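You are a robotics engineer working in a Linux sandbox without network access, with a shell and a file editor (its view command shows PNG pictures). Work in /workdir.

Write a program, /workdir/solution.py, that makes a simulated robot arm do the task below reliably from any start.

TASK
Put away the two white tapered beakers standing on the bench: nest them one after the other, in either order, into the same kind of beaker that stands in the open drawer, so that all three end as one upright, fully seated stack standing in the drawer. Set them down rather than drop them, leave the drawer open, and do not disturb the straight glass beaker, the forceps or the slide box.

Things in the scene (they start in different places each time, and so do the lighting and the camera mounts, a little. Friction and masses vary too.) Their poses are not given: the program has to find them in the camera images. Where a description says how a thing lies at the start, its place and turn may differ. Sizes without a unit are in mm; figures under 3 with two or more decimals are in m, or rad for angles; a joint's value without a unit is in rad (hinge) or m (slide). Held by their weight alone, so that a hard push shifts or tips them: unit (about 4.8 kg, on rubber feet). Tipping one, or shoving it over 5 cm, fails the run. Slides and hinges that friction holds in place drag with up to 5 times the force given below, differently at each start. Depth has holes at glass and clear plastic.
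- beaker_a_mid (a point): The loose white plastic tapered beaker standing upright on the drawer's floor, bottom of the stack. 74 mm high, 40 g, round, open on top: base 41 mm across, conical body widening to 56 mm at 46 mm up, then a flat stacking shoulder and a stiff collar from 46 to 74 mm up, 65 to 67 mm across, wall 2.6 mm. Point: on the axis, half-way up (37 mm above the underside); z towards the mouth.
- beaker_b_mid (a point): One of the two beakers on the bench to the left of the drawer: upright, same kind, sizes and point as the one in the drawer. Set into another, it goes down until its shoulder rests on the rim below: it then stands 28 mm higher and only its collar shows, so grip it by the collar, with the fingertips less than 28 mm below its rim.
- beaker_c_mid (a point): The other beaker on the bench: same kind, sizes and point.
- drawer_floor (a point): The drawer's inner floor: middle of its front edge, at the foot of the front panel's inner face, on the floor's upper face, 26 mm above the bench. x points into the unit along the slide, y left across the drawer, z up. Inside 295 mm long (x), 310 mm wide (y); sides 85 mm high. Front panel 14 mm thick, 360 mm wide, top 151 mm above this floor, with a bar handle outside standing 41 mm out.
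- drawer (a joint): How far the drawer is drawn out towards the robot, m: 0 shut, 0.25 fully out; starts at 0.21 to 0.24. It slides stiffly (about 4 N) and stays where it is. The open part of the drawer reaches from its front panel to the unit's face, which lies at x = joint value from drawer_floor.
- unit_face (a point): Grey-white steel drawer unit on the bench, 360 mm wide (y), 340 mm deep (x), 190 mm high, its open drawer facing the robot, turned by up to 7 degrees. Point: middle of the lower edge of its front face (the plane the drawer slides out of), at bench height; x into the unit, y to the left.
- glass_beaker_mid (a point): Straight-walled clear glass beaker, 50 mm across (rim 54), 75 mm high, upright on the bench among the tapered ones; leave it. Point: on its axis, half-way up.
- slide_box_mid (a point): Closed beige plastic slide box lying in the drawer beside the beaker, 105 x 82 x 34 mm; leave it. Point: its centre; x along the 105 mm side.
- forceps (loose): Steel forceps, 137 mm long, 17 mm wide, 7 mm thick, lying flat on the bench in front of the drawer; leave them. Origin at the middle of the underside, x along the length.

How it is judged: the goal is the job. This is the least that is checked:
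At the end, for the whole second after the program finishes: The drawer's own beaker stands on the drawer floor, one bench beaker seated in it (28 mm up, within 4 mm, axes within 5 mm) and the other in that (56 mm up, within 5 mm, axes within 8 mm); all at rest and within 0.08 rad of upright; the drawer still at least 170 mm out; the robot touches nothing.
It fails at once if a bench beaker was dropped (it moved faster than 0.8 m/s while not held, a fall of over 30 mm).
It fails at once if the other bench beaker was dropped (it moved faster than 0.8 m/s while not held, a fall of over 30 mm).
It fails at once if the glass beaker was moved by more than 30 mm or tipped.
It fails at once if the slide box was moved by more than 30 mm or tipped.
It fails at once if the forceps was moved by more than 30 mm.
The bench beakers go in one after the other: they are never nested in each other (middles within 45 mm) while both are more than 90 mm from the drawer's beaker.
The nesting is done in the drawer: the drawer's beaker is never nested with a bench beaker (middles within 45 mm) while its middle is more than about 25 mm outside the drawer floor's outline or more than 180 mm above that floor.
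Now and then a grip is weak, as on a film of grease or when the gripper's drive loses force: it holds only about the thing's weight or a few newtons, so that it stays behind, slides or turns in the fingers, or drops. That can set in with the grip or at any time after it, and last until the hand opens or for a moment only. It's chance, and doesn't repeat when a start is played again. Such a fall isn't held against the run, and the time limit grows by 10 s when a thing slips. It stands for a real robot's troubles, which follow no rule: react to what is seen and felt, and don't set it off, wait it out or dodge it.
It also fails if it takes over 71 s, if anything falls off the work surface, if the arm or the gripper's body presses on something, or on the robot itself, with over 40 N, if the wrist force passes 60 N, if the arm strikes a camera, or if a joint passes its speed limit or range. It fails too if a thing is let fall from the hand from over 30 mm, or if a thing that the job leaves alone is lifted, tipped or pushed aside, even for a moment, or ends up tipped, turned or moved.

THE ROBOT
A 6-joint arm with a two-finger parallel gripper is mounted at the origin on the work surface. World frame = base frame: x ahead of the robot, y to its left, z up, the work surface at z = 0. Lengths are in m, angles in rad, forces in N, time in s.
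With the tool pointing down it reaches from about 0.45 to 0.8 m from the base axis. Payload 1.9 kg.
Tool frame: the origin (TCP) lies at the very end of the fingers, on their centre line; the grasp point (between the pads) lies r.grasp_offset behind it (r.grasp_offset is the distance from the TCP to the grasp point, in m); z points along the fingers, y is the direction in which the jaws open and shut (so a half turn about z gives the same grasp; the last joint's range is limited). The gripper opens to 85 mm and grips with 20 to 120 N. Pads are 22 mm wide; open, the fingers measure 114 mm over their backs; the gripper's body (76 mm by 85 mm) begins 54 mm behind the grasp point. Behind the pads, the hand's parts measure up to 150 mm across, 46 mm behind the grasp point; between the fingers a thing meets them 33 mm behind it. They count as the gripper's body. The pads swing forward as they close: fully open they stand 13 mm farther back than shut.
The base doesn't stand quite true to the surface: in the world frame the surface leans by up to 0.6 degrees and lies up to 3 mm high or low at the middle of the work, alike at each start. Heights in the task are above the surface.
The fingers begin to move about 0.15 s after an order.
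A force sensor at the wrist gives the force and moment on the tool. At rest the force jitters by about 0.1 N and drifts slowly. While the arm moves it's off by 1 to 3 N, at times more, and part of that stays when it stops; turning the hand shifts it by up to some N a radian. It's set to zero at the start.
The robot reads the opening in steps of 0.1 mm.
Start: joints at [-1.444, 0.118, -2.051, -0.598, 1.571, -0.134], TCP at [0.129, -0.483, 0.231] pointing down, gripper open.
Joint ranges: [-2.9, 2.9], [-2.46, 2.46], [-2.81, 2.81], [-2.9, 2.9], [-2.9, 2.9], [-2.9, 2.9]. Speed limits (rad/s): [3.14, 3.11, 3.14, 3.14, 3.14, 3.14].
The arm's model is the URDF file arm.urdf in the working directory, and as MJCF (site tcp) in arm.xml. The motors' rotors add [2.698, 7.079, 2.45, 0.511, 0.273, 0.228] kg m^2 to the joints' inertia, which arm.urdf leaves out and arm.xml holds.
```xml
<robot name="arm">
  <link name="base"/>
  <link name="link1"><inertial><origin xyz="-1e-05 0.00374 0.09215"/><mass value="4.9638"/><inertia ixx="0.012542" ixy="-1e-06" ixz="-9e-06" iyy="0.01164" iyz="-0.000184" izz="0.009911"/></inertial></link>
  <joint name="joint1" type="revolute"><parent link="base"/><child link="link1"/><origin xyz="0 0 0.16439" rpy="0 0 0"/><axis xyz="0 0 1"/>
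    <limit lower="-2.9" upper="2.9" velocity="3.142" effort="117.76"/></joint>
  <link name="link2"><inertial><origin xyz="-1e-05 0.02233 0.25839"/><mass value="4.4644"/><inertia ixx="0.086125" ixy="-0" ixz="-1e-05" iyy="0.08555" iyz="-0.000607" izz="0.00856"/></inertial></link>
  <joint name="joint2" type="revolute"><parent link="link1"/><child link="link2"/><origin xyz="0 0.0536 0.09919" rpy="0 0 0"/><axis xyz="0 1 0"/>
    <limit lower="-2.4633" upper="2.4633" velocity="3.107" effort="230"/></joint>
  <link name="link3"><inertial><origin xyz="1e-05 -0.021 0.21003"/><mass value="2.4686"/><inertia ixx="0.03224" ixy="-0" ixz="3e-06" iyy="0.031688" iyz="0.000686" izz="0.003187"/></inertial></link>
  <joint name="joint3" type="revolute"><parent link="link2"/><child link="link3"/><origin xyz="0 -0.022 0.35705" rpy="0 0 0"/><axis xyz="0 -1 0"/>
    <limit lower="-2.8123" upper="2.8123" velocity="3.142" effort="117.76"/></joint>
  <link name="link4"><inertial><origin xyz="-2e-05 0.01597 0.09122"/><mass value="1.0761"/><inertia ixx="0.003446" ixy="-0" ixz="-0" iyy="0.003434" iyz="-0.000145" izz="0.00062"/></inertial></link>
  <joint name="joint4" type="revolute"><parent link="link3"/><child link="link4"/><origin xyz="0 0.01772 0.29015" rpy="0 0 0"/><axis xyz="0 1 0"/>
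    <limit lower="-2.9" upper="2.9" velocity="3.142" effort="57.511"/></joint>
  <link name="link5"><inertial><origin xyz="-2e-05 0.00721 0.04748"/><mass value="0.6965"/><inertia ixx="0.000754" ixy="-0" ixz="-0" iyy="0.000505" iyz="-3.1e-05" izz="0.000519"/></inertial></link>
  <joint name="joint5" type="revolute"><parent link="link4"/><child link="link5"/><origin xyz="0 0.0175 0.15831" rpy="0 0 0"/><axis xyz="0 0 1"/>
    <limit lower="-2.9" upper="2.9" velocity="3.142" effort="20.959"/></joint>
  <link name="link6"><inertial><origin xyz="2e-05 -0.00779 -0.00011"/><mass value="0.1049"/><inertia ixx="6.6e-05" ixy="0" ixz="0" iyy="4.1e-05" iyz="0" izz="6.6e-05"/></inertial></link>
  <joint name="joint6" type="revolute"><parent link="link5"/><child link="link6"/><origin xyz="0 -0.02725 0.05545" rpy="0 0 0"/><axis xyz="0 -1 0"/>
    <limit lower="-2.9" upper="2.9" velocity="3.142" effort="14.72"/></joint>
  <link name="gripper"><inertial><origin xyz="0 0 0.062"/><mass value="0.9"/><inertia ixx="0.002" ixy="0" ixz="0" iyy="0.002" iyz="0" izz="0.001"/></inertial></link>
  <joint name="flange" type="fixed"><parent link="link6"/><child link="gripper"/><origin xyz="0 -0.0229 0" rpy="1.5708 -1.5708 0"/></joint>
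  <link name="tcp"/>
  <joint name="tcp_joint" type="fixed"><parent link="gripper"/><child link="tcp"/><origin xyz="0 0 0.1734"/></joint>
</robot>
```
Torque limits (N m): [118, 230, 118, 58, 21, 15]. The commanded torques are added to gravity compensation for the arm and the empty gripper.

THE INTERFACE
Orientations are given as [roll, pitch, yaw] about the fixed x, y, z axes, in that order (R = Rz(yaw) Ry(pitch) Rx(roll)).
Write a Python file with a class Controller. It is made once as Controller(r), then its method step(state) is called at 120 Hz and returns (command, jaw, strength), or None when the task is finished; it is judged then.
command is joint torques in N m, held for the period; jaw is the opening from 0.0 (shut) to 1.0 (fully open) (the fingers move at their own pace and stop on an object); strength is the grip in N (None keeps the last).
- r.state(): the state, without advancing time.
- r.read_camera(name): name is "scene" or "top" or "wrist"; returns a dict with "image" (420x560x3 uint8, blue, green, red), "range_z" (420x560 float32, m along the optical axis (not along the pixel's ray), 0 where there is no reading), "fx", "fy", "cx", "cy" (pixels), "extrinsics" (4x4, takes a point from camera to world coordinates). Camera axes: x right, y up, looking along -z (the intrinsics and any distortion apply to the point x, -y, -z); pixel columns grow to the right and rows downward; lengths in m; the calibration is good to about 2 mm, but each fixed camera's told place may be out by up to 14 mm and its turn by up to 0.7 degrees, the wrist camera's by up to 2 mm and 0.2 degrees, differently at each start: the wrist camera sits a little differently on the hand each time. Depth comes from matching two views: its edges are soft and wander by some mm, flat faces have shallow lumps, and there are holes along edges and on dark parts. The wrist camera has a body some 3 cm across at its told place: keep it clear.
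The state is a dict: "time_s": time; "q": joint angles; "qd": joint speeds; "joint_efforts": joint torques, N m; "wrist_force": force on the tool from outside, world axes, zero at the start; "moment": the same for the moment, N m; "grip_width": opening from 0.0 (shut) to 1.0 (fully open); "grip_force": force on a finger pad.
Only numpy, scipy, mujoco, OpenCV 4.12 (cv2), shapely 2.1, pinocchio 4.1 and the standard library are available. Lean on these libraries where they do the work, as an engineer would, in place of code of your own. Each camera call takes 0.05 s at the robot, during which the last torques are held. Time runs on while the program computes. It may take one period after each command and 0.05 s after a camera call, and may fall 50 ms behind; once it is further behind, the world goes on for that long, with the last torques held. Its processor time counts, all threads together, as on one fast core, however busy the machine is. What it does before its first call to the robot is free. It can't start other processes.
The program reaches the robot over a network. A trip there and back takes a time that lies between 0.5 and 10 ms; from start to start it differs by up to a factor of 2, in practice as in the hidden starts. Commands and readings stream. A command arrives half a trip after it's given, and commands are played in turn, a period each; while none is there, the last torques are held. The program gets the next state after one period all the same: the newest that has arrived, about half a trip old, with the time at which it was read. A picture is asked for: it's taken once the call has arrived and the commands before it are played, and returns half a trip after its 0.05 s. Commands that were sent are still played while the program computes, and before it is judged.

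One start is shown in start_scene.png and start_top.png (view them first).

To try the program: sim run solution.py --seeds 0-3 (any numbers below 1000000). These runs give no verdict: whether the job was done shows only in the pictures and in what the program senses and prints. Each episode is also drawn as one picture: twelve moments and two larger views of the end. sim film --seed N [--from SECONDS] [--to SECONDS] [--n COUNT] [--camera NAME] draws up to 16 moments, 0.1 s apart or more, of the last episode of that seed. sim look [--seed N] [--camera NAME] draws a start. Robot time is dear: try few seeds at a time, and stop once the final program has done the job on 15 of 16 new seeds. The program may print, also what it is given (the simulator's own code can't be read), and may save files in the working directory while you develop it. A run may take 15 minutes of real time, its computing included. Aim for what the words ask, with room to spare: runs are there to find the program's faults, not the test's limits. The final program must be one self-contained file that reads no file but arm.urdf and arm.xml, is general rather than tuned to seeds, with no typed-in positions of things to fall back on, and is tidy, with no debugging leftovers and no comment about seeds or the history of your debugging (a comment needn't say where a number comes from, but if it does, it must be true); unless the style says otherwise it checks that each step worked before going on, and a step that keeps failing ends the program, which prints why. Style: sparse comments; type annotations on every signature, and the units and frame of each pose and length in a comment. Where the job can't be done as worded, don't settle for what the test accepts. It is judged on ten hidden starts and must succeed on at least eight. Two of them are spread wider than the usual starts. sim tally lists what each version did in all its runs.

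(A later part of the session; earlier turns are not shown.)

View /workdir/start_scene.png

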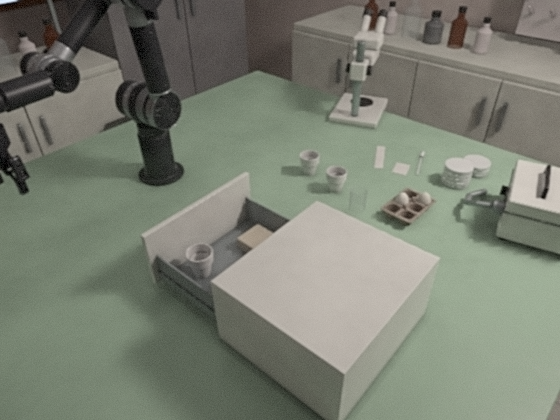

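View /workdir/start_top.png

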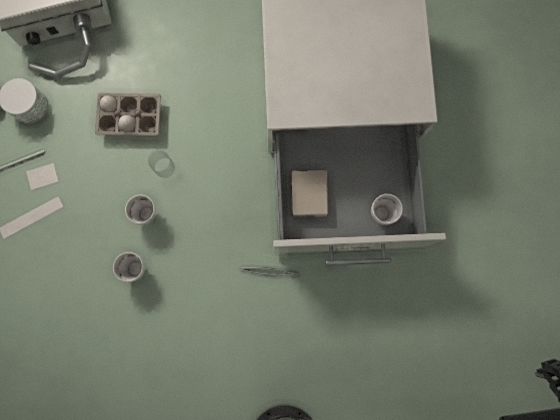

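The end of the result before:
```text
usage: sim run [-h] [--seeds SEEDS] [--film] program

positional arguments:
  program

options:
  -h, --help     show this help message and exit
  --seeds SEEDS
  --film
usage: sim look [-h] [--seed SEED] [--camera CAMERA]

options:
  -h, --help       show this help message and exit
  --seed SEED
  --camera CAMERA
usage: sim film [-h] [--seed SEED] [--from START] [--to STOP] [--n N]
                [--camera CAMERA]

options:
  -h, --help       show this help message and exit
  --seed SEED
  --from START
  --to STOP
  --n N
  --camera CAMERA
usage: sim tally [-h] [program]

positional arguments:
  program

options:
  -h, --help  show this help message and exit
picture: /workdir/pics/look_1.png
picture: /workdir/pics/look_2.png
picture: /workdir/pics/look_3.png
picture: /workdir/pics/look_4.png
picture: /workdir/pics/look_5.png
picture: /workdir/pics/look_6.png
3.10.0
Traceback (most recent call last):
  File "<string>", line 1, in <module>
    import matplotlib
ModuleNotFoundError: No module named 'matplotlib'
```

```bash
cd /workdir; python -c "
import cv2,numpy as np
I=[cv2.imread(f'pics/look_{i}.png') for i in range(1,7)];print(I[0].shape)
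cv2.imwrite('pics/m.png',np.vstack([np.hstack(I[:3]),np.hstack(I[3:])]))"
```

View /workdir/pics/m.png

```text
(420, 560, 3)
```

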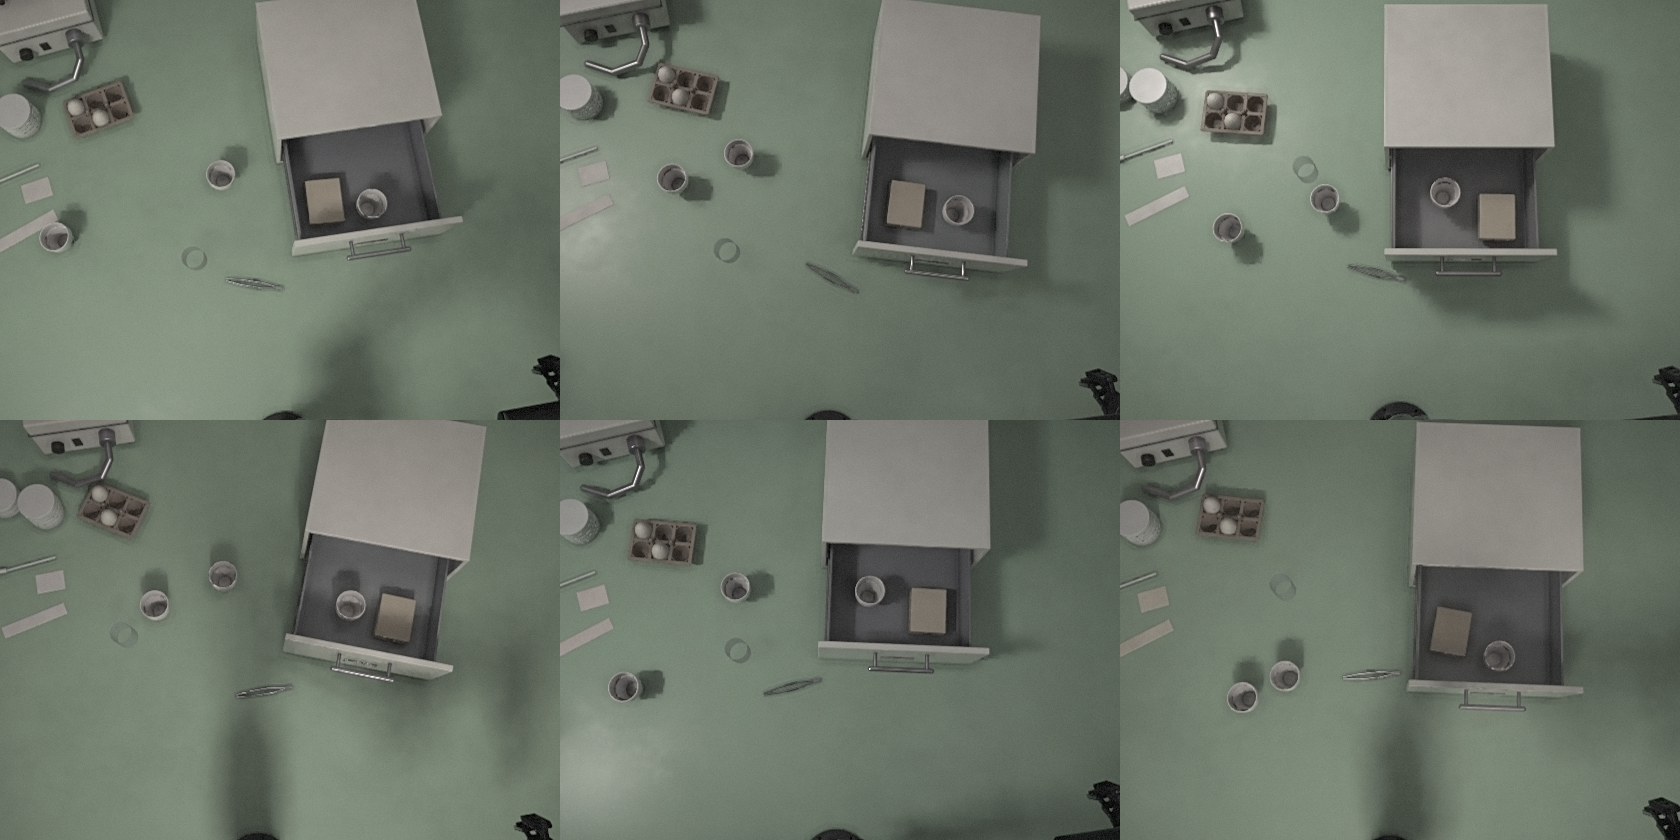

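```bash
cd /workdir; mkdir -p data; cat > probe.py <<'E'
import numpy as np, mujoco, pickle, time
from scipy.spatial.transform import Rotation as Rot
DT=1/120
def down(yaw): return Rot.from_euler('xyz',[np.pi,0,yaw]).as_matrix()
class Controller:
    def __init__(s,r):
        s.r=r; s.m=mujoco.MjModel.from_xml_path('arm.xml'); s.d=mujoco.MjData(s.m)
        s.st=r.state(); s.q=np.array(s.st['q']); s.qd=np.zeros(6); s.qdd=np.zeros(6); s.I=np.zeros(6); s.jaw=1.; s.log=[]; s.pics=[]
        print(r.grasp_offset, s.st, s.fk(s.q)); s.g=s.run()
    def fk(s,q):
        s.d.qpos[:]=q; mujoco.mj_kinematics(s.m,s.d); mujoco.mj_comPos(s.m,s.d)
        return s.d.site_xpos[0].copy(), s.d.site_xmat[0].reshape(3,3).copy()
    def ik(s,p,R,q):
        q=q.copy(); J=np.zeros((6,6))
        for _ in range(100):
            a,B=s.fk(q); e=np.r_[p-a,Rot.from_matrix(R@B.T).as_rotvec()]
            if np.linalg.norm(e)<1e-6: break
            mujoco.mj_jacSite(s.m,s.d,J[:3],J[3:],0); dq=np.linalg.solve(J.T@J+1e-6*np.eye(6),J.T@e); q+=dq*min(1,.2/abs(dq).max())
        return q
    def mv(s,p,yaw,T):
        q0=s.q.copy(); q1=s.ik(np.array(p),down(yaw),q0); print(q1.round(2)); n=int(T/DT)
        for i in range(1,n+1):
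            u=i/n; s.q=q0+(q1-q0)*(10*u**3-15*u**4+6*u**5); s.qd=(q1-q0)*(30*u*u-60*u**3+30*u**4)/T; s.qdd=(q1-q0)*(60*u-180*u*u+120*u**3)/T/T
            yield
        for i in range(50): yield
    def pic(s,n):
        c=s.r.read_camera(n); c['name']=n; c['st']=s.r.state(); c['tcp']=s.fk(np.array(s.st['q'])); s.pics.append(c)
    def run(s):
        for n in('top','scene','wrist','top'): s.pic(n); yield
        R=s.fk(s.q)[1]; y0=np.arctan2(R[1,0],R[0,0]); print('yaw0',y0)
        y=y0+1.444
        yield from s.mv([.5,-.15,.33],y,2.)
        s.pic('wrist'); yield
        yield from s.mv([.5,-.15,.25],y,1.)
        s.pic('wrist'); yield
        yield from s.mv([.5,.3,.3],y,1.5)
        s.pic('wrist'); yield; s.pic('scene'); yield; s.pic('top'); yield
        yield from s.mv([.48,.3,.15],y,1.)
        s.pic('wrist'); yield
        s.jaw=0
        for i in range(150): yield
        s.pic('wrist'); s.jaw=1
        for i in range(150): yield
        pickle.dump((s.pics,s.log),open(f'data/p{int(time.time()*10)}.pk','wb'))
    def step(s,st):
        s.st=st
        try: next(s.g)
        except StopIteration: return None
        q=np.array(st['q']); qd=np.array(st['qd']); s.fk(q); mujoco.mj_crb(s.m,s.d); M=np.zeros((6,6))
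        for i in range(6): mujoco.mj_mulM(s.m,s.d,M[i],np.eye(6)[i])
        e=s.q-q; s.I+=e*DT
        tau=M@(s.qdd+500*e+40*(s.qd-qd)+1500*s.I)
        s.log.append(np.r_[st['time_s'],s.q,q,qd,tau,st['wrist_force'],st['grip_width'],st['grip_force'],s.qd,M@s.qdd,st['joint_efforts']])
        return tau,s.jaw,30
E
sim run probe.py --seeds 1-2; ls data
```

```text
seed 1: ran (11.62 s)
  peaks (forces smoothed over 0.04 s; joint_speed as a share of its limit): {'wrist_N': 1.25, 'joint_speed': 0.34}
  printed:
    0.0187 {'time_s': 0.0, 'q': array([-1.44400171,  0.11820624, -2.0513815 , -0.59755988,  1.57080085,
           -0.13399725]), 'qd': array([-2.31041052e-04,  2.40964077e-04, -1.06299049e-03, -5.72081496e-05,
            1.33174422e-03,  1.02834058e-03]), 'joint_efforts': array([ 7.78870893e-02, -1.87339468e+01,  1.51209818e+01, -4.40200255e+00,
            1.60752443e-02,  1.42054856e-02]), 'wrist_force': array([0., 0., 0.]), 'moment': array([0.00763402, 0.00508905, 0.00287658]), 'grip_force': 0.0, 'grip_width': 1.0000819672131147} (array([ 0.12891349, -0.48283499,  0.23078387]), array([[ 2.57842079e-01, -9.66187063e-01, -1.47692702e-04],
           [-9.66186304e-01, -2.57842063e-01,  1.22316069e-03],
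           [-1.21988342e-03, -1.72683628e-04, -9.99999241e-01]]))
    yaw0 -1.3100080335554627
    [-0.42  0.06 -1.74 -0.23  1.57 -0.55]
    [-0.42  0.15 -1.94 -0.52  1.57 -0.55]
    [ 0.43  0.25 -1.62 -0.3   1.57  0.29]
    [ 0.44  0.44 -1.96 -0.83  1.57  0.31]
seed 2: ran (11.62 s)
  peaks (forces smoothed over 0.04 s; joint_speed as a share of its limit): {'wrist_N': 1.25, 'joint_speed': 0.34}
  printed:
    0.0187 {'time_s': 0.0, 'q': array([-1.44399449,  0.11820642, -2.05137805, -0.59755505,  1.57079502,
           -0.13399295]), 'qd': array([-0.00038377, -0.00052371,  0.00076172,  0.00043566,  0.00073829,
           -0.00094089]), 'joint_efforts': array([ 7.46280527e-02, -1.87474175e+01,  1.51128210e+01, -4.40457668e+00,
            5.74822425e-04, -1.10335922e-02]), 'wrist_force': array([0., 0., 0.]), 'moment': array([-0.00011719,  0.00110906,  0.00083633]), 'grip_force': 0.0, 'grip_width': 1.0000819672131147} (array([ 0.12891571, -0.48283447,  0.23078431]), array([[ 2.57844894e-01, -9.66186311e-01, -1.53685120e-04],
           [-9.66185550e-01, -2.57844886e-01,  1.22398112e-03],
           [-1.22222073e-03, -1.67108941e-04, -9.99999239e-01]]))
    yaw0 -1.3100051187235753
    [-0.42  0.06 -1.74 -0.23  1.57 -0.55]
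    [-0.42  0.15 -1.94 -0.52  1.57 -0.55]
    [ 0.43  0.25 -1.62 -0.3   1.57  0.29]
    [ 0.44  0.44 -1.96 -0.83  1.57  0.31]
seed 1 drawn, picture: /workdir/pics/film_2_1.png
seed 2 drawn, picture: /workdir/pics/film_2_2.png
2 run
p17992179080.pk
p17992179116.pk
```

```bash
cd /workdir; cat > v.py <<'E'
import pickle,glob,numpy as np,cv2
np.set_printoptions(precision=4,suppress=True,linewidth=170)
P,L=pickle.load(open(sorted(glob.glob('data/p*.pk'))[0],'rb'))
rows=[]
for c in P:
    T=np.eye(4);T[:3,3],T[:3,:3]=c['tcp']
    print(c['name'],c['st']['time_s'],[c[k] for k in('fx','fy','cx','cy')],list(c))
    print((np.linalg.inv(T)@c['extrinsics'])[:3] if c['name']=='wrist' else c['extrinsics'][:3])
    z=c['range_z'];v,u=np.mgrid[:420,:560]
    p=np.stack([(u-c['cx'])/c['fx']*z,-(v-c['cy'])/c['fy']*z,-z],-1)@c['extrinsics'][:3,:3].T+c['extrinsics'][:3,3]
    h=cv2.applyColorMap(np.clip((p[...,2]+.02)/.22*255,0,255).astype('u1'),cv2.COLORMAP_TURBO);h[z==0]=0
    rows.append(np.vstack([c['image'],h]))
cv2.imwrite('pics/a.png',np.hstack([rows[i] for i in(0,1,4)]))
cv2.imwrite('pics/b.png',np.hstack([rows[i] for i in(5,6,9)]))
cv2.imwrite('pics/c.png',np.hstack([rows[i] for i in(7,8,10)]))
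L=np.array(L)
for l in L[::15]: print(l[0].round(2),(l[1:7]-l[7:13])*1e3,(l[19:25]-l[36:42]).round(2),l[25:28].round(1),l[28:30].round(3))
E
python v.py
```

View /workdir/pics/a.png

View /workdir/pics/b.png

View /workdir/pics/c.png

```text
top 0.05 [538.5898077836217, 538.5898077836217, 269.6904534293338, 208.8769846575967] ['image', 'range_z', 'fx', 'fy', 'cx', 'cy', 'extrinsics', 'name', 'st', 'tcp']
[[-0.04    0.9794 -0.1979  0.2786]
 [-0.9991 -0.0414 -0.0025  0.0258]
 [-0.0107  0.1976  0.9802  1.2798]]
scene 0.1083 [444.67161299372293, 444.67161299372293, 276.7569975289205, 213.51725554678674] ['image', 'range_z', 'fx', 'fy', 'cx', 'cy', 'extrinsics', 'name', 'st', 'tcp']
[[ 0.7205 -0.4275  0.546   1.2235]
 [ 0.6934  0.436  -0.5736 -0.7077]
 [ 0.0071  0.7919  0.6106  0.8381]]
wrist 0.175 [298.86945553102356, 298.86945553102356, 281.7896975621909, 213.17441048755575] ['image', 'range_z', 'fx', 'fy', 'cx', 'cy', 'extrinsics', 'name', 'st', 'tcp']
[[-0.0004  0.96    0.2801  0.0726]
 [ 1.      0.0003  0.0006  0.0204]
 [ 0.0005  0.2801 -0.96   -0.1429]]
top 0.2333 [538.5898077836217, 538.5898077836217, 269.6904534293338, 208.8769846575967] ['image', 'range_z', 'fx', 'fy', 'cx', 'cy', 'extrinsics', 'name', 'st', 'tcp']
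[[-0.04    0.9794 -0.1979  0.2786]
 [-0.9991 -0.0414 -0.0025  0.0258]
 [-0.0107  0.1976  0.9802  1.2798]]
wrist 2.7083 [298.86945553102356, 298.86945553102356, 281.7896975621909, 213.17441048755575] ['image', 'range_z', 'fx', 'fy', 'cx', 'cy', 'extrinsics', 'name', 'st', 'tcp']
[[-0.0004  0.96    0.2801  0.0726]
 [ 1.      0.0003  0.0006  0.0204]
 [ 0.0005  0.2801 -0.96   -0.1429]]
wrist 4.1833 [298.86945553102356, 298.86945553102356, 281.7896975621909, 213.17441048755575] ['image', 'range_z', 'fx', 'fy', 'cx', 'cy', 'extrinsics', 'name', 'st', 'tcp']
[[-0.0004  0.96    0.2801  0.0726]
 [ 1.      0.0003  0.0006  0.0204]
 [ 0.0005  0.2801 -0.96   -0.1429]]
wrist 6.1667 [298.86945553102356, 298.86945553102356, 281.7896975621909, 213.17441048755575] ['image', 'range_z', 'fx', 'fy', 'cx', 'cy', 'extrinsics', 'name', 'st', 'tcp']
[[-0.0004  0.96    0.2801  0.0726]
 [ 1.      0.0003  0.0006  0.0204]
 [ 0.0005  0.2801 -0.96   -0.1429]]
scene 6.225 [444.67161299372293, 444.67161299372293, 276.7569975289205, 213.51725554678674] ['image', 'range_z', 'fx', 'fy', 'cx', 'cy', 'extrinsics', 'name', 'st', 'tcp']
[[ 0.7205 -0.4275  0.546   1.2235]
 [ 0.6934  0.436  -0.5736 -0.7077]
 [ 0.0071  0.7919  0.6106  0.8381]]
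top 6.2833 [538.5898077836217, 538.5898077836217, 269.6904534293338, 208.8769846575967] ['image', 'range_z', 'fx', 'fy', 'cx', 'cy', 'extrinsics', 'name', 'st', 'tcp']
[[-0.04    0.9794 -0.1979  0.2786]
 [-0.9991 -0.0414 -0.0025  0.0258]
 [-0.0107  0.1976  0.9802  1.2798]]
wrist 7.7583 [298.86945553102356, 298.86945553102356, 281.7896975621909, 213.17441048755575] ['image', 'range_z', 'fx', 'fy', 'cx', 'cy', 'extrinsics', 'name', 'st', 'tcp']
[[-0.0004  0.96    0.2801  0.0726]
 [ 1.      0.0003  0.0006  0.0204]
 [ 0.0005  0.2801 -0.96   -0.1429]]
wrist 9.075 [298.86945553102356, 298.86945553102356, 281.7896975621909, 213.17441048755575] ['image', 'range_z', 'fx', 'fy', 'cx', 'cy', 'extrinsics', 'name', 'st', 'tcp']
[[-0.0004  0.96    0.2801  0.0726]
 [ 1.      0.0003  0.0006  0.0204]
 [ 0.0005  0.2801 -0.96   -0.1429]]
0.0 [0. 0. 0. 0. 0. 0.] [ 0.03 -0.1   0.14 -0.01 -0.01 -0.01] [0. 0. 0.] [1. 0.]
0.33 [ 1.1785 -0.0631  0.3589  0.4198  0.0077 -0.4803] [ 6.1  -0.9   1.62  0.33  0.09 -0.2 ] [-0.2 -0.2 -0.1] [1. 0.]
0.46 [ 2.8714 -0.6957  2.671   4.3686  0.0173 -4.2711] [ 7.04 -6.67  5.93  2.29  0.11 -0.83] [-0.9  0.1 -0.2] [1. 0.]
0.58 [ 2.3717 -1.7566  2.7373  8.6209  0.0163 -4.7365] [  7.17 -10.68   5.51   3.02   0.1   -0.77] [-0.3  1.2  0.2] [1. 0.]
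0.71 [ 1.8574 -1.4499  1.9276  6.8136  0.0202 -3.4092] [  7.94 -10.51   5.6    2.88   0.12  -0.79] [-0.1  0.3 -1.3] [1. 0.]
0.83 [ 1.5098 -0.938   1.2796  4.58    0.0125 -2.332 ] [ 8.69 -9.78  5.77  2.98  0.12 -0.82] [-0.4  0.4 -0. ] [1. 0.]
0.96 [ 1.3171 -0.5518  0.8453  3.0362  0.0174 -1.6219] [  9.2  -10.04   5.81   3.06   0.14  -0.85] [ 2.1  0.9 -0.9] [1. 0.]
1.08 [ 1.1076 -0.3793  0.5871  2.0358  0.0042 -1.1695] [ 9.65 -9.9   5.83  3.12  0.14 -0.87] [0.6 2.2 0.5] [1. 0.]
1.21 [ 0.8433 -0.2014  0.3974  1.3788 -0.0053 -0.8219] [  9.9  -10.2    5.88   3.13   0.15  -0.88] [ 2.6  3.3 -1.3] [1. 0.]
1.33 [ 0.5179 -0.1017  0.2462  0.8448 -0.0046 -0.5216] [  9.59 -10.37   5.82   3.13   0.15  -0.87] [3.8 4.3 0.8] [1. 0.]
1.46 [ 0.2201 -0.025   0.1307  0.4568 -0.0129 -0.2623] [  9.39 -10.27   5.78   3.11   0.13  -0.86] [ 3.7  6.7 -0.9] [1. 0.]
1.58 [-0.0821  0.0121  0.0401  0.0487 -0.0096 -0.0298] [  8.72 -10.06   5.9    3.     0.14  -0.83] [ 2.4  7.7 -1. ] [1. 0.]
1.71 [-0.39    0.0773 -0.0956 -0.2484 -0.0286  0.2075] [ 8.27 -9.65  5.71  2.94  0.12 -0.81] [ 1.9  7.1 -0.4] [1. 0.]
1.83 [-0.6464  0.0991 -0.1807 -0.4991 -0.0233  0.3951] [ 7.4  -9.64  5.62  2.86  0.11 -0.78] [2.3 8.4 1.4] [1. 0.]
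1.96 [-0.7921  0.099  -0.2425 -0.666  -0.0218  0.5012] [ 6.74 -9.54  5.11  2.79  0.09 -0.75] [ 2.   8.3 -0. ] [1. 0.]
2.08 [-0.9044  0.0875 -0.2814 -0.6949 -0.0188  0.5661] [ 6.01 -9.25  5.13  2.73  0.08 -0.72] [ 2.1  8.6 -0. ] [1. 0.]
2.21 [-0.837   0.0667 -0.2555 -0.6463 -0.0053  0.5422] [ 5.84 -9.27  5.16  2.66  0.08 -0.7 ] [ 1.6  7.9 -0.2] [1. 0.]
2.33 [-0.8213  0.0464 -0.2429 -0.634  -0.0038  0.5311] [ 5.1  -9.8   4.99  2.58  0.07 -0.68] [ 1.5  7.7 -0.1] [1. 0.]
2.46 [-0.8233  0.0513 -0.2383 -0.6433 -0.0088  0.5382] [ 4.63 -9.2   4.92  2.53  0.05 -0.64] [ 1.5  7.8 -0.2] [1. 0.]
2.58 [-0.8243  0.0545 -0.2377 -0.6371 -0.0027  0.5357] [ 4.03 -8.71  4.79  2.47  0.06 -0.62] [ 1.5  7.8 -0.1] [1. 0.]
2.76 [-0.825   0.1585 -0.4708 -0.9688 -0.0038  0.5322] [ 3.38 -6.49  2.69  2.02  0.03 -0.61] [ 1.5  7.7 -0.1] [1. 0.]
2.88 [ -0.8177   2.8573  -5.1319 -11.6704  -0.0033   0.5324] [ 2.55 12.91 -6.9  -3.34  0.02 -0.58] [1.3 8.1 0.8] [1. 0.]
3.01 [ -0.8287   3.2971  -5.5343 -17.3948  -0.0045   0.5339] [ 1.98 10.73 -6.19 -3.4   0.02 -0.55] [1.1 8.  0.4] [1. 0.]
3.13 [ -0.8178   2.2978  -4.0121 -13.1439  -0.0045   0.5354] [ 1.5  10.5  -6.6  -3.3   0.02 -0.53] [1.2 7.9 0.7] [1. 0.]
3.26 [-0.8187  1.4531 -2.6285 -8.5442 -0.0051  0.5375] [ 1.02 10.59 -6.47 -3.32  0.01 -0.52] [ 2.2  8.2 -0.4] [1. 0.]
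3.38 [-0.8139  0.8831 -1.5588 -4.9944 -0.0093  0.5314] [ 0.47 10.31 -6.16 -3.2   0.   -0.49] [ 1.7  7.3 -0.4] [1. 0.]
3.51 [-0.8191  0.4995 -0.6613 -2.2833 -0.0066  0.524 ] [-0.2  10.41 -5.69 -2.96 -0.01 -0.46] [ 1.3  8.1 -0.3] [1. 0.]
3.63 [-0.8246  0.2366 -0.0252 -0.366  -0.0088  0.5266] [-0.57  9.35 -5.25 -2.73 -0.02 -0.45] [ 1.9  8.  -0.4] [1. 0.]
3.76 [-0.8259  0.0538  0.2774  0.5439 -0.0082  0.5294] [-1.22  9.82 -5.17 -2.6  -0.02 -0.41] [ 1.7  7.9 -0.1] [1. 0.]
3.88 [-0.8182  0.0205  0.3216  0.6279 -0.0069  0.5321] [-1.5   9.39 -4.9  -2.64 -0.03 -0.39] [ 1.9  8.  -0. ] [1. 0.]
4.01 [-0.8229  0.0071  0.3188  0.6234 -0.0087  0.5343] [-2.45  9.86 -4.78 -2.56 -0.05 -0.37] [ 1.7  8.1 -0.1] [1. 0.]
4.13 [-0.821   0.0079  0.3222  0.6338 -0.0009  0.5295] [-2.83  9.62 -4.65 -2.5  -0.06 -0.35] [ 1.7  8.  -0.1] [1. 0.]
4.31 [2.2672 0.1875 1.9562 1.7308 0.0187 4.5688] [ 7.58  9.86  2.77 -1.95  0.11  0.84] [ 1.7  6.9 -0. ] [1. 0.]
4.43 [3.7775 0.2119 5.8613 8.2793 0.017  8.3259] [7.55 9.64 6.37 1.64 0.11 0.92] [1.1 6.6 0. ] [1. 0.]
4.56 [ 3.1578  0.0085  5.3572 15.5123  0.016   6.8587] [8.3  9.71 5.85 3.27 0.13 0.97] [2.  6.5 0.8] [1. 0.]
4.68 [ 2.5122  0.0046  3.7114 12.1987  0.0154  5.1543] [9.32 9.96 5.91 3.03 0.14 1.06] [ 2.4  5.8 -0.5] [1. 0.]
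4.81 [2.0189 0.0228 2.4182 7.9605 0.0046 3.8845] [10.14  9.58  6.2   3.01  0.16  1.13] [2.  7.2 0.5] [1. 0.]
4.93 [ 1.5002  0.0072  1.5568  4.9559 -0.0075  2.8545] [10.49 10.22  6.28  3.07  0.15  1.17] [1.8 7.5 0. ] [1. 0.]
5.06 [ 0.9039  0.0239  0.975   2.9306 -0.0129  1.7527] [10.29  9.67  6.24  3.02  0.15  1.13] [0.7 8.3 0.1] [1. 0.]
5.18 [ 0.2708  0.0091  0.5345  1.5389 -0.025   0.6941] [ 9.43 10.31  6.19  2.94  0.14  1.06] [2.1 8.7 1. ] [1. 0.]
5.31 [-0.335  -0.0202  0.1901  0.6194 -0.043  -0.2936] [8.35 9.5  5.89 2.87 0.12 0.97] [0.9 9.  0.1] [1. 0.]
5.43 [-0.8473 -0.0393 -0.0557 -0.0431 -0.0356 -1.1273] [7.21 9.45 5.74 2.76 0.1  0.85] [ 1.4  8.8 -0.7] [1. 0.]
5.56 [-1.097  -0.0568 -0.2685 -0.4341 -0.0304 -1.689 ] [6.21 9.99 5.23 2.69 0.09 0.75] [2.  8.5 0.3] [1. 0.]
5.68 [-1.0585 -0.0862 -0.351  -0.4889 -0.0037 -1.7169] [5.81 9.72 5.13 2.67 0.08 0.69] [ 1.5  7.8 -0. ] [1. 0.]
5.81 [-1.0556 -0.0843 -0.3573 -0.4994 -0.0132 -1.7197] [4.9  9.63 5.06 2.6  0.06 0.61] [ 1.4  7.8 -0. ] [1. 0.]
5.93 [-1.0511 -0.086  -0.3528 -0.4969 -0.0074 -1.7185] [3.96 9.1  4.94 2.54 0.05 0.54] [ 1.5  7.7 -0. ] [1. 0.]
6.06 [-1.0571 -0.0832 -0.3586 -0.5047 -0.0091 -1.7122] [3.41 9.05 4.57 2.53 0.04 0.47] [ 1.5  7.7 -0.1] [1. 0.]
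6.34 [-1.0362 -0.0029 -0.9765 -1.4492 -0.0007 -1.6924] [ 3.   10.11  0.01  1.41  0.04  0.4 ] [1.2 7.8 0.3] [1. 0.]
6.47 [ -0.3898   0.0274  -6.3911 -15.4247  -0.0158  -1.039 ] [ 4.92 10.28 -7.11 -3.78  0.06  0.49] [1.7 7.8 0.5] [1. 0.]
6.59 [  0.7163   0.1691  -6.0037 -16.4961  -0.0003   0.8371] [ 5.99 11.41 -7.04 -3.68  0.07  0.79] [1.5 7.8 0.6] [1. 0.]
6.72 [  0.622    0.2879  -4.4094 -12.4225  -0.0108   1.458 ] [ 5.88 11.78 -7.48 -3.86  0.08  0.72] [1.1 6.6 0.9] [1. 0.]
6.84 [ 0.3877  0.2868 -2.9633 -8.439  -0.0057  1.0177] [ 5.8  12.02 -7.41 -3.91  0.07  0.72] [ 1.8  8.7 -1.6] [1. 0.]
6.97 [ 0.2018  0.2538 -1.6758 -4.7679 -0.0109  0.605 ] [ 5.75 11.03 -6.81 -3.62  0.06  0.71] [ 0.8  8.4 -0. ] [1. 0.]
7.09 [ 0.0968  0.0539 -0.5261 -1.4993 -0.0041  0.3454] [ 5.56 10.64 -6.   -3.17  0.06  0.71] [ 1.3  8.  -0.7] [1. 0.]
7.22 [ 0.039  -0.0979  0.281   0.9132 -0.012   0.161 ] [ 5.68 10.15 -5.2  -2.71  0.08  0.7 ] [ 1.5  8.  -0.4] [1. 0.]
7.34 [-0.0152 -0.1904  0.6458  1.8368 -0.0008  0.0644] [ 5.51  9.15 -4.89 -2.65  0.07  0.7 ] [1.6 8.  0.2] [1. 0.]
7.47 [-0.0077 -0.2152  0.6685  1.8638 -0.0038  0.0328] [ 5.58  9.41 -4.6  -2.46  0.07  0.7 ] [1.6 7.8 0.3] [1. 0.]
7.59 [-0.0097 -0.2052  0.6689  1.8532 -0.0077  0.0331] [ 5.65  8.98 -4.28 -2.31  0.07  0.7 ] [1.6 7.8 0.1] [1. 0.]
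7.77 [-0.0177 -0.2067  0.6682  1.8645 -0.0088  0.0275] [ 5.68  8.75 -4.1  -2.09  0.06  0.7 ] [1.6 7.9 0.2] [1. 0.]
7.89 [-0.0173 -0.2126  0.669   1.863  -0.0137  0.0315] [ 5.72  8.17 -3.68 -1.92  0.06  0.71] [1.6 7.8 0.2] [1. 0.]
8.02 [-0.022  -0.2154  0.6664  1.8617 -0.0003  0.0259] [ 5.47  8.07 -3.43 -1.76  0.05  0.71] [1.6 7.8 0.3] [0.857 0.   ]
8.14 [-0.0134 -0.2134  0.6716  1.8641 -0.0089  0.0216] [ 5.6   7.95 -2.89 -1.6   0.06  0.71] [1.6 7.8 0.2] [0.649 0.   ]
8.27 [-0.014  -0.2118  0.6731  1.8686 -0.0075  0.031 ] [ 5.78  7.94 -2.55 -1.43  0.07  0.71] [1.6 7.8 0. ] [0.423 0.   ]
8.39 [-0.0195 -0.2089  0.6728  1.861  -0.0033  0.0296] [ 5.46  7.32 -2.36 -1.23  0.07  0.71] [1.7 7.8 0.2] [0.189 0.   ]
8.52 [-0.0176 -0.2071  0.6693  1.8655 -0.0022  0.0267] [ 5.69  7.06 -1.96 -1.05  0.06  0.7 ] [1.5 7.8 0.3] [0.002 0.   ]
8.64 [-0.0107 -0.203   0.668   1.8537 -0.0005  0.0258] [ 5.6   7.1  -1.7  -0.83  0.06  0.71] [1.6 7.8 0.2] [0. 0.]
8.77 [-0.0114 -0.2085  0.6661  1.858  -0.0001  0.0282] [ 5.54  6.21 -1.43 -0.65  0.08  0.71] [1.7 7.7 0.3] [0. 0.]
8.89 [-0.0227 -0.2131  0.671   1.8634 -0.0056  0.0288] [ 5.62  5.7  -0.88 -0.54  0.05  0.71] [1.7 7.7 0.2] [0. 0.]
9.02 [-0.0189 -0.2164  0.6705  1.8578 -0.0022  0.0247] [ 5.7   5.14 -0.53 -0.37  0.06  0.72] [1.6 7.9 0.2] [0. 0.]
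9.2 [-0.0113 -0.2098  0.6644  1.8549 -0.0026  0.0327] [ 5.46  5.22 -0.25 -0.15  0.05  0.72] [1.6 7.9 0.1] [0. 0.]
9.32 [-0.015  -0.2063  0.6653  1.8522 -0.0037  0.0283] [5.47 4.85 0.03 0.02 0.06 0.73] [1.5 7.8 0.3] [0.157 0.   ]
9.45 [-0.0196 -0.2078  0.6629  1.8603 -0.0064  0.0274] [5.53 4.77 0.48 0.2  0.06 0.73] [1.6 7.8 0.4] [0.375 0.   ]
9.57 [-0.0115 -0.2088  0.6638  1.8565 -0.0108  0.0247] [5.61 4.56 0.79 0.4  0.05 0.72] [1.6 7.8 0.3] [0.594 0.   ]
9.7 [-0.007  -0.2075  0.6586  1.8542 -0.0079  0.0303] [5.43 4.03 1.06 0.59 0.06 0.73] [1.6 7.9 0.2] [0.806 0.   ]
9.82 [-0.0184 -0.2011  0.6633  1.8719 -0.0053  0.0311] [5.41 3.7  1.54 0.71 0.06 0.74] [1.6 7.9 0.4] [0.991 0.   ]
9.95 [-0.0202 -0.2093  0.6644  1.861  -0.0032  0.0234] [5.41 3.1  1.96 0.9  0.05 0.73] [1.5 7.9 0.2] [1. 0.]
10.07 [-0.0176 -0.212   0.6664  1.8549 -0.0069  0.0266] [5.52 3.5  2.22 1.09 0.06 0.72] [1.6 7.8 0.2] [1. 0.]
10.2 [-0.0181 -0.2089  0.6759  1.8651 -0.0042  0.0283] [5.38 2.87 2.54 1.24 0.06 0.73] [1.7 7.8 0.2] [1. 0.]
```

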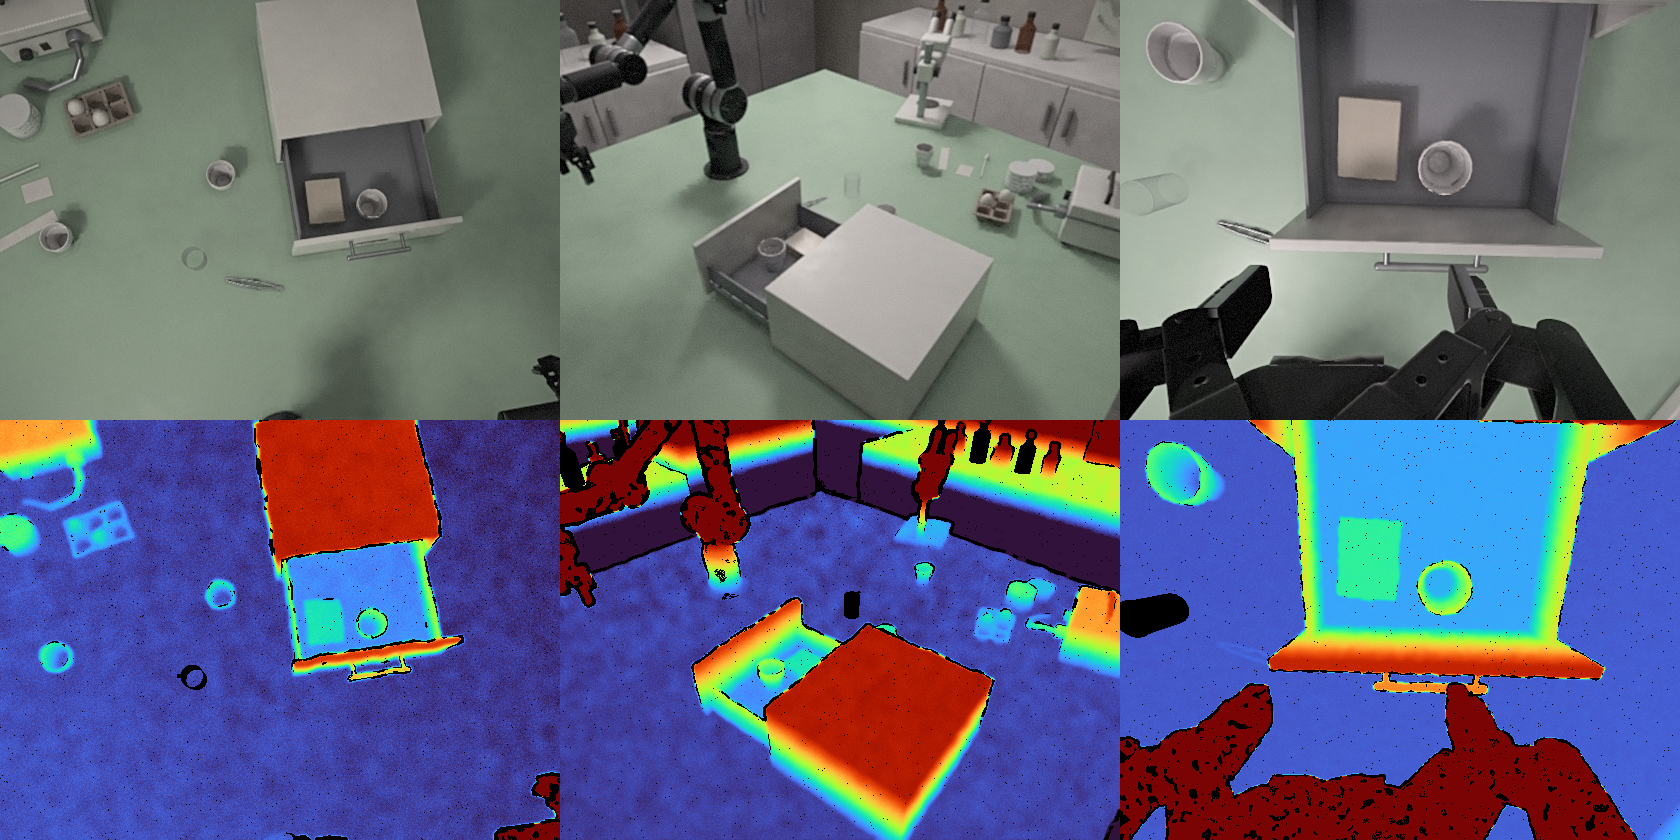

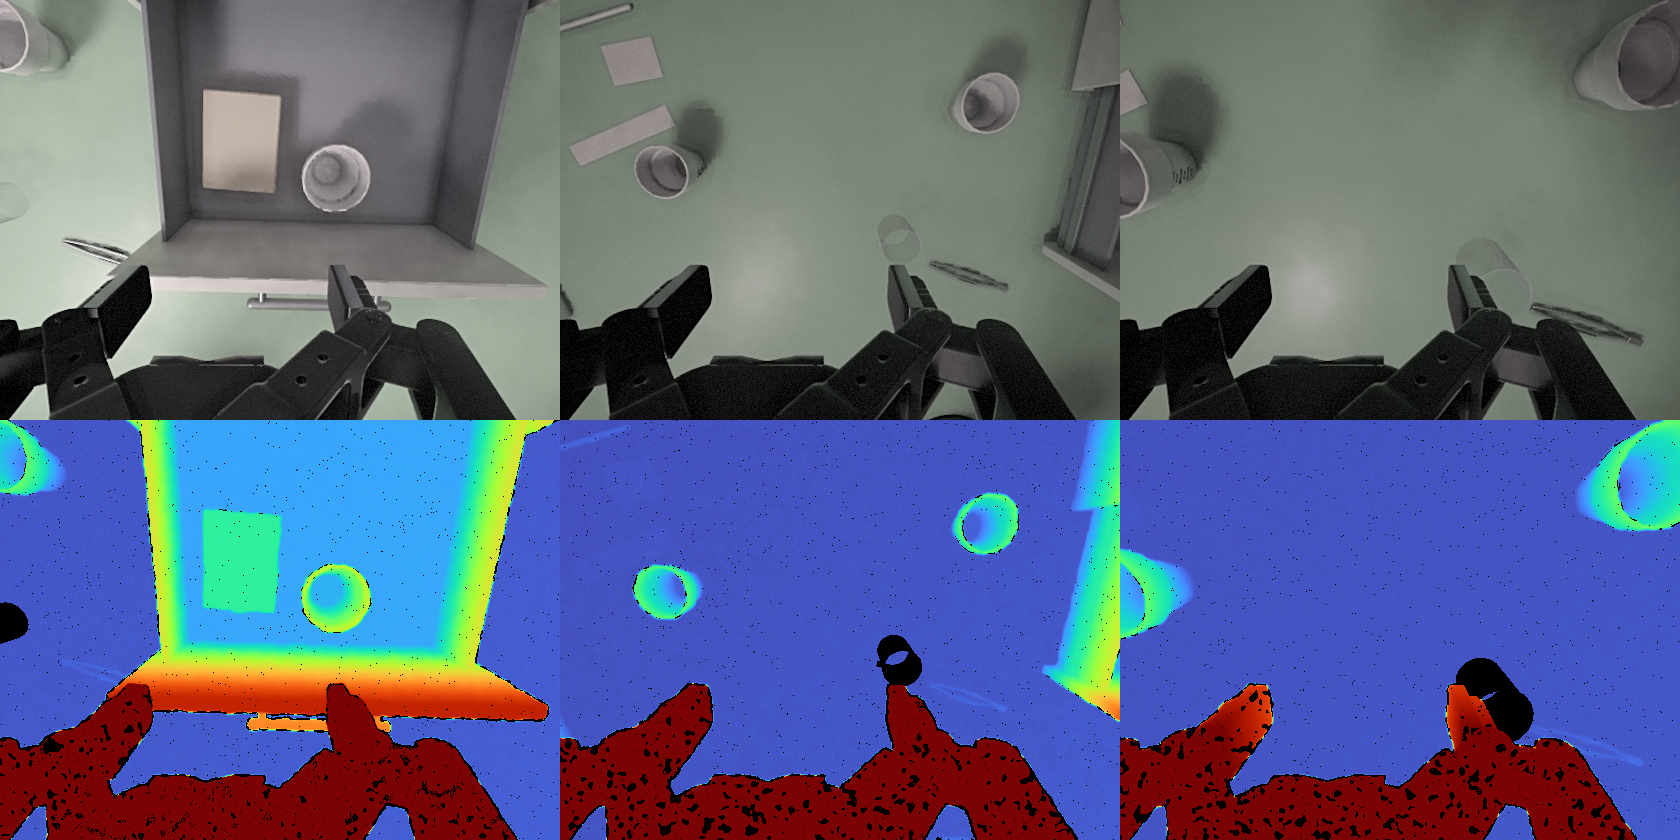

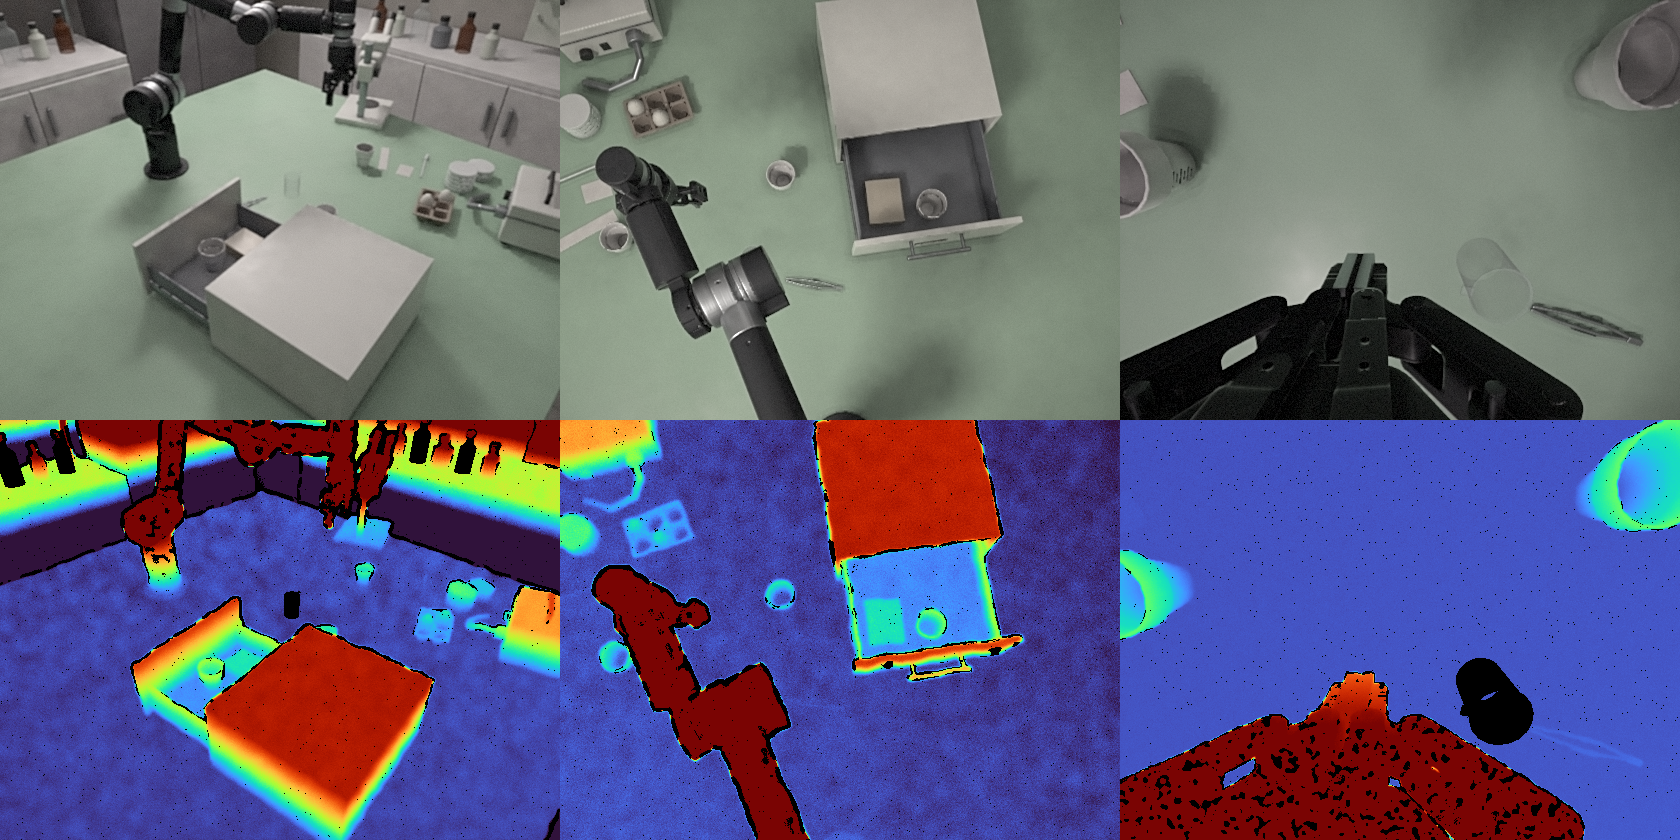

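```bash
cd /workdir; cat > v2.py <<'E'
import pickle,glob,numpy as np,cv2
from scipy.optimize import least_squares
np.set_printoptions(precision=4,suppress=True,linewidth=170)
def cloud(c):
    z=c['range_z'];v,u=np.mgrid[:420,:560]
    p=np.stack([(u-c['cx'])/c['fx']*z,-(v-c['cy'])/c['fy']*z,-z],-1)@c['extrinsics'][:3,:3].T+c['extrinsics'][:3,3]
    return p[z>0]
PR=np.array([[0,1.3],[19.4,1.3],[26.7,46.5],[31.2,47.3],[32.2,73]])*1e-3
def dist(r,z):
    P=np.c_[r,z][:,None]-PR[:-1];D=np.diff(PR,axis=0);t=np.clip((P*D).sum(-1)/(D*D).sum(-1),0,1)
    return np.linalg.norm(P-t[...,None]*D,axis=-1).min(1)
ims=[]
for f in sorted(glob.glob('data/p*.pk')):
    P,L=pickle.load(open(f,'rb'));L=np.array(L)
    qd=L[:,13:19];t=L[:,19:25]-L[:,36:42]
    for j in range(6):
        m=abs(qd[:,j])>.03
        if m.sum()>9: print(j,np.linalg.lstsq(np.c_[np.sign(qd[m,j]),qd[m,j],np.ones(m.sum())][:,:3 if j in(1,2,3) else 2],t[m,j],rcond=None)[0])
P,L=pickle.load(open(sorted(glob.glob('data/p*.pk'))[0],'rb'))
for i,g in[(4,(.53,-.2,.026)),(5,(.53,-.2,.026)),(0,(.53,-.2,.026)),(6,(.62,.12,0)),(6,(.47,.48,0)),(0,(.47,.48,0))]:
    p=cloud(P[i]);x=np.array(g)
    for k in range(6):
        s=p[(np.hypot(*(p[:,:2]-x[:2]).T)<.06)&(p[:,2]>g[2]+.04)&(p[:,2]<g[2]+.08)]
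        if k==0 and i!=0 and g[2]: pass
        x[:2]=np.median(s[:,:2],0)
    for k in range(2):
        s=p[(np.hypot(*(p[:,:2]-x[:2]).T)<.042)&(p[:,2]>g[2]+.008)&(p[:,2]<.12)]
        x=least_squares(lambda x:dist(np.hypot(*(s[:,:2]-x[:2]).T),s[:,2]-x[2]),x,loss='cauchy',f_scale=.002).x
    s=p[(np.hypot(*(p[:,:2]-x[:2]).T)<.05)];print(i,x,len(s))
    im=np.full((800,400,3),255,'u1')
    cam=P[i]['extrinsics'][:2,3]-x[:2]
    for q in s: cv2.circle(im,(int(np.hypot(*(q[:2]-x[:2]))*8000),int(720-(q[2]-x[2])*8000)),1,(255,0,0) if (q[:2]-x[:2])@cam>0 else (0,0,255),-1)
    cv2.polylines(im,[np.c_[PR[:,0]*8000,720-PR[:,1]*8000].astype('i4')],False,(0,160,0),2);ims.append(im)
cv2.imwrite('pics/a.png',np.hstack(ims))
E
python v2.py
```

View /workdir/pics/a.png

```text
0 [6.0149 3.9468]
1 [ 9.6927  6.0602 -0.101 ]
2 [ 5.5891  2.1711 -0.2145]
3 [ 2.852   0.9515 -0.068 ]
5 [0.7199 0.4123]
0 [6.0125 3.9503]
1 [ 9.6899  6.0758 -0.1009]
2 [ 5.5873  2.1762 -0.2139]
3 [ 2.8536  0.9479 -0.0683]
5 [0.7194 0.4129]
4 [ 0.5321 -0.2187  0.0324] 21084
5 [ 0.5325 -0.2186  0.0306] 23163
0 [ 0.5223 -0.1995  0.0216] 1282
6 [0.6215 0.1245 0.0023] 5197
6 [0.4899 0.5039 0.0013] 4799
0 [0.48   0.5201 0.0014] 1532
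```

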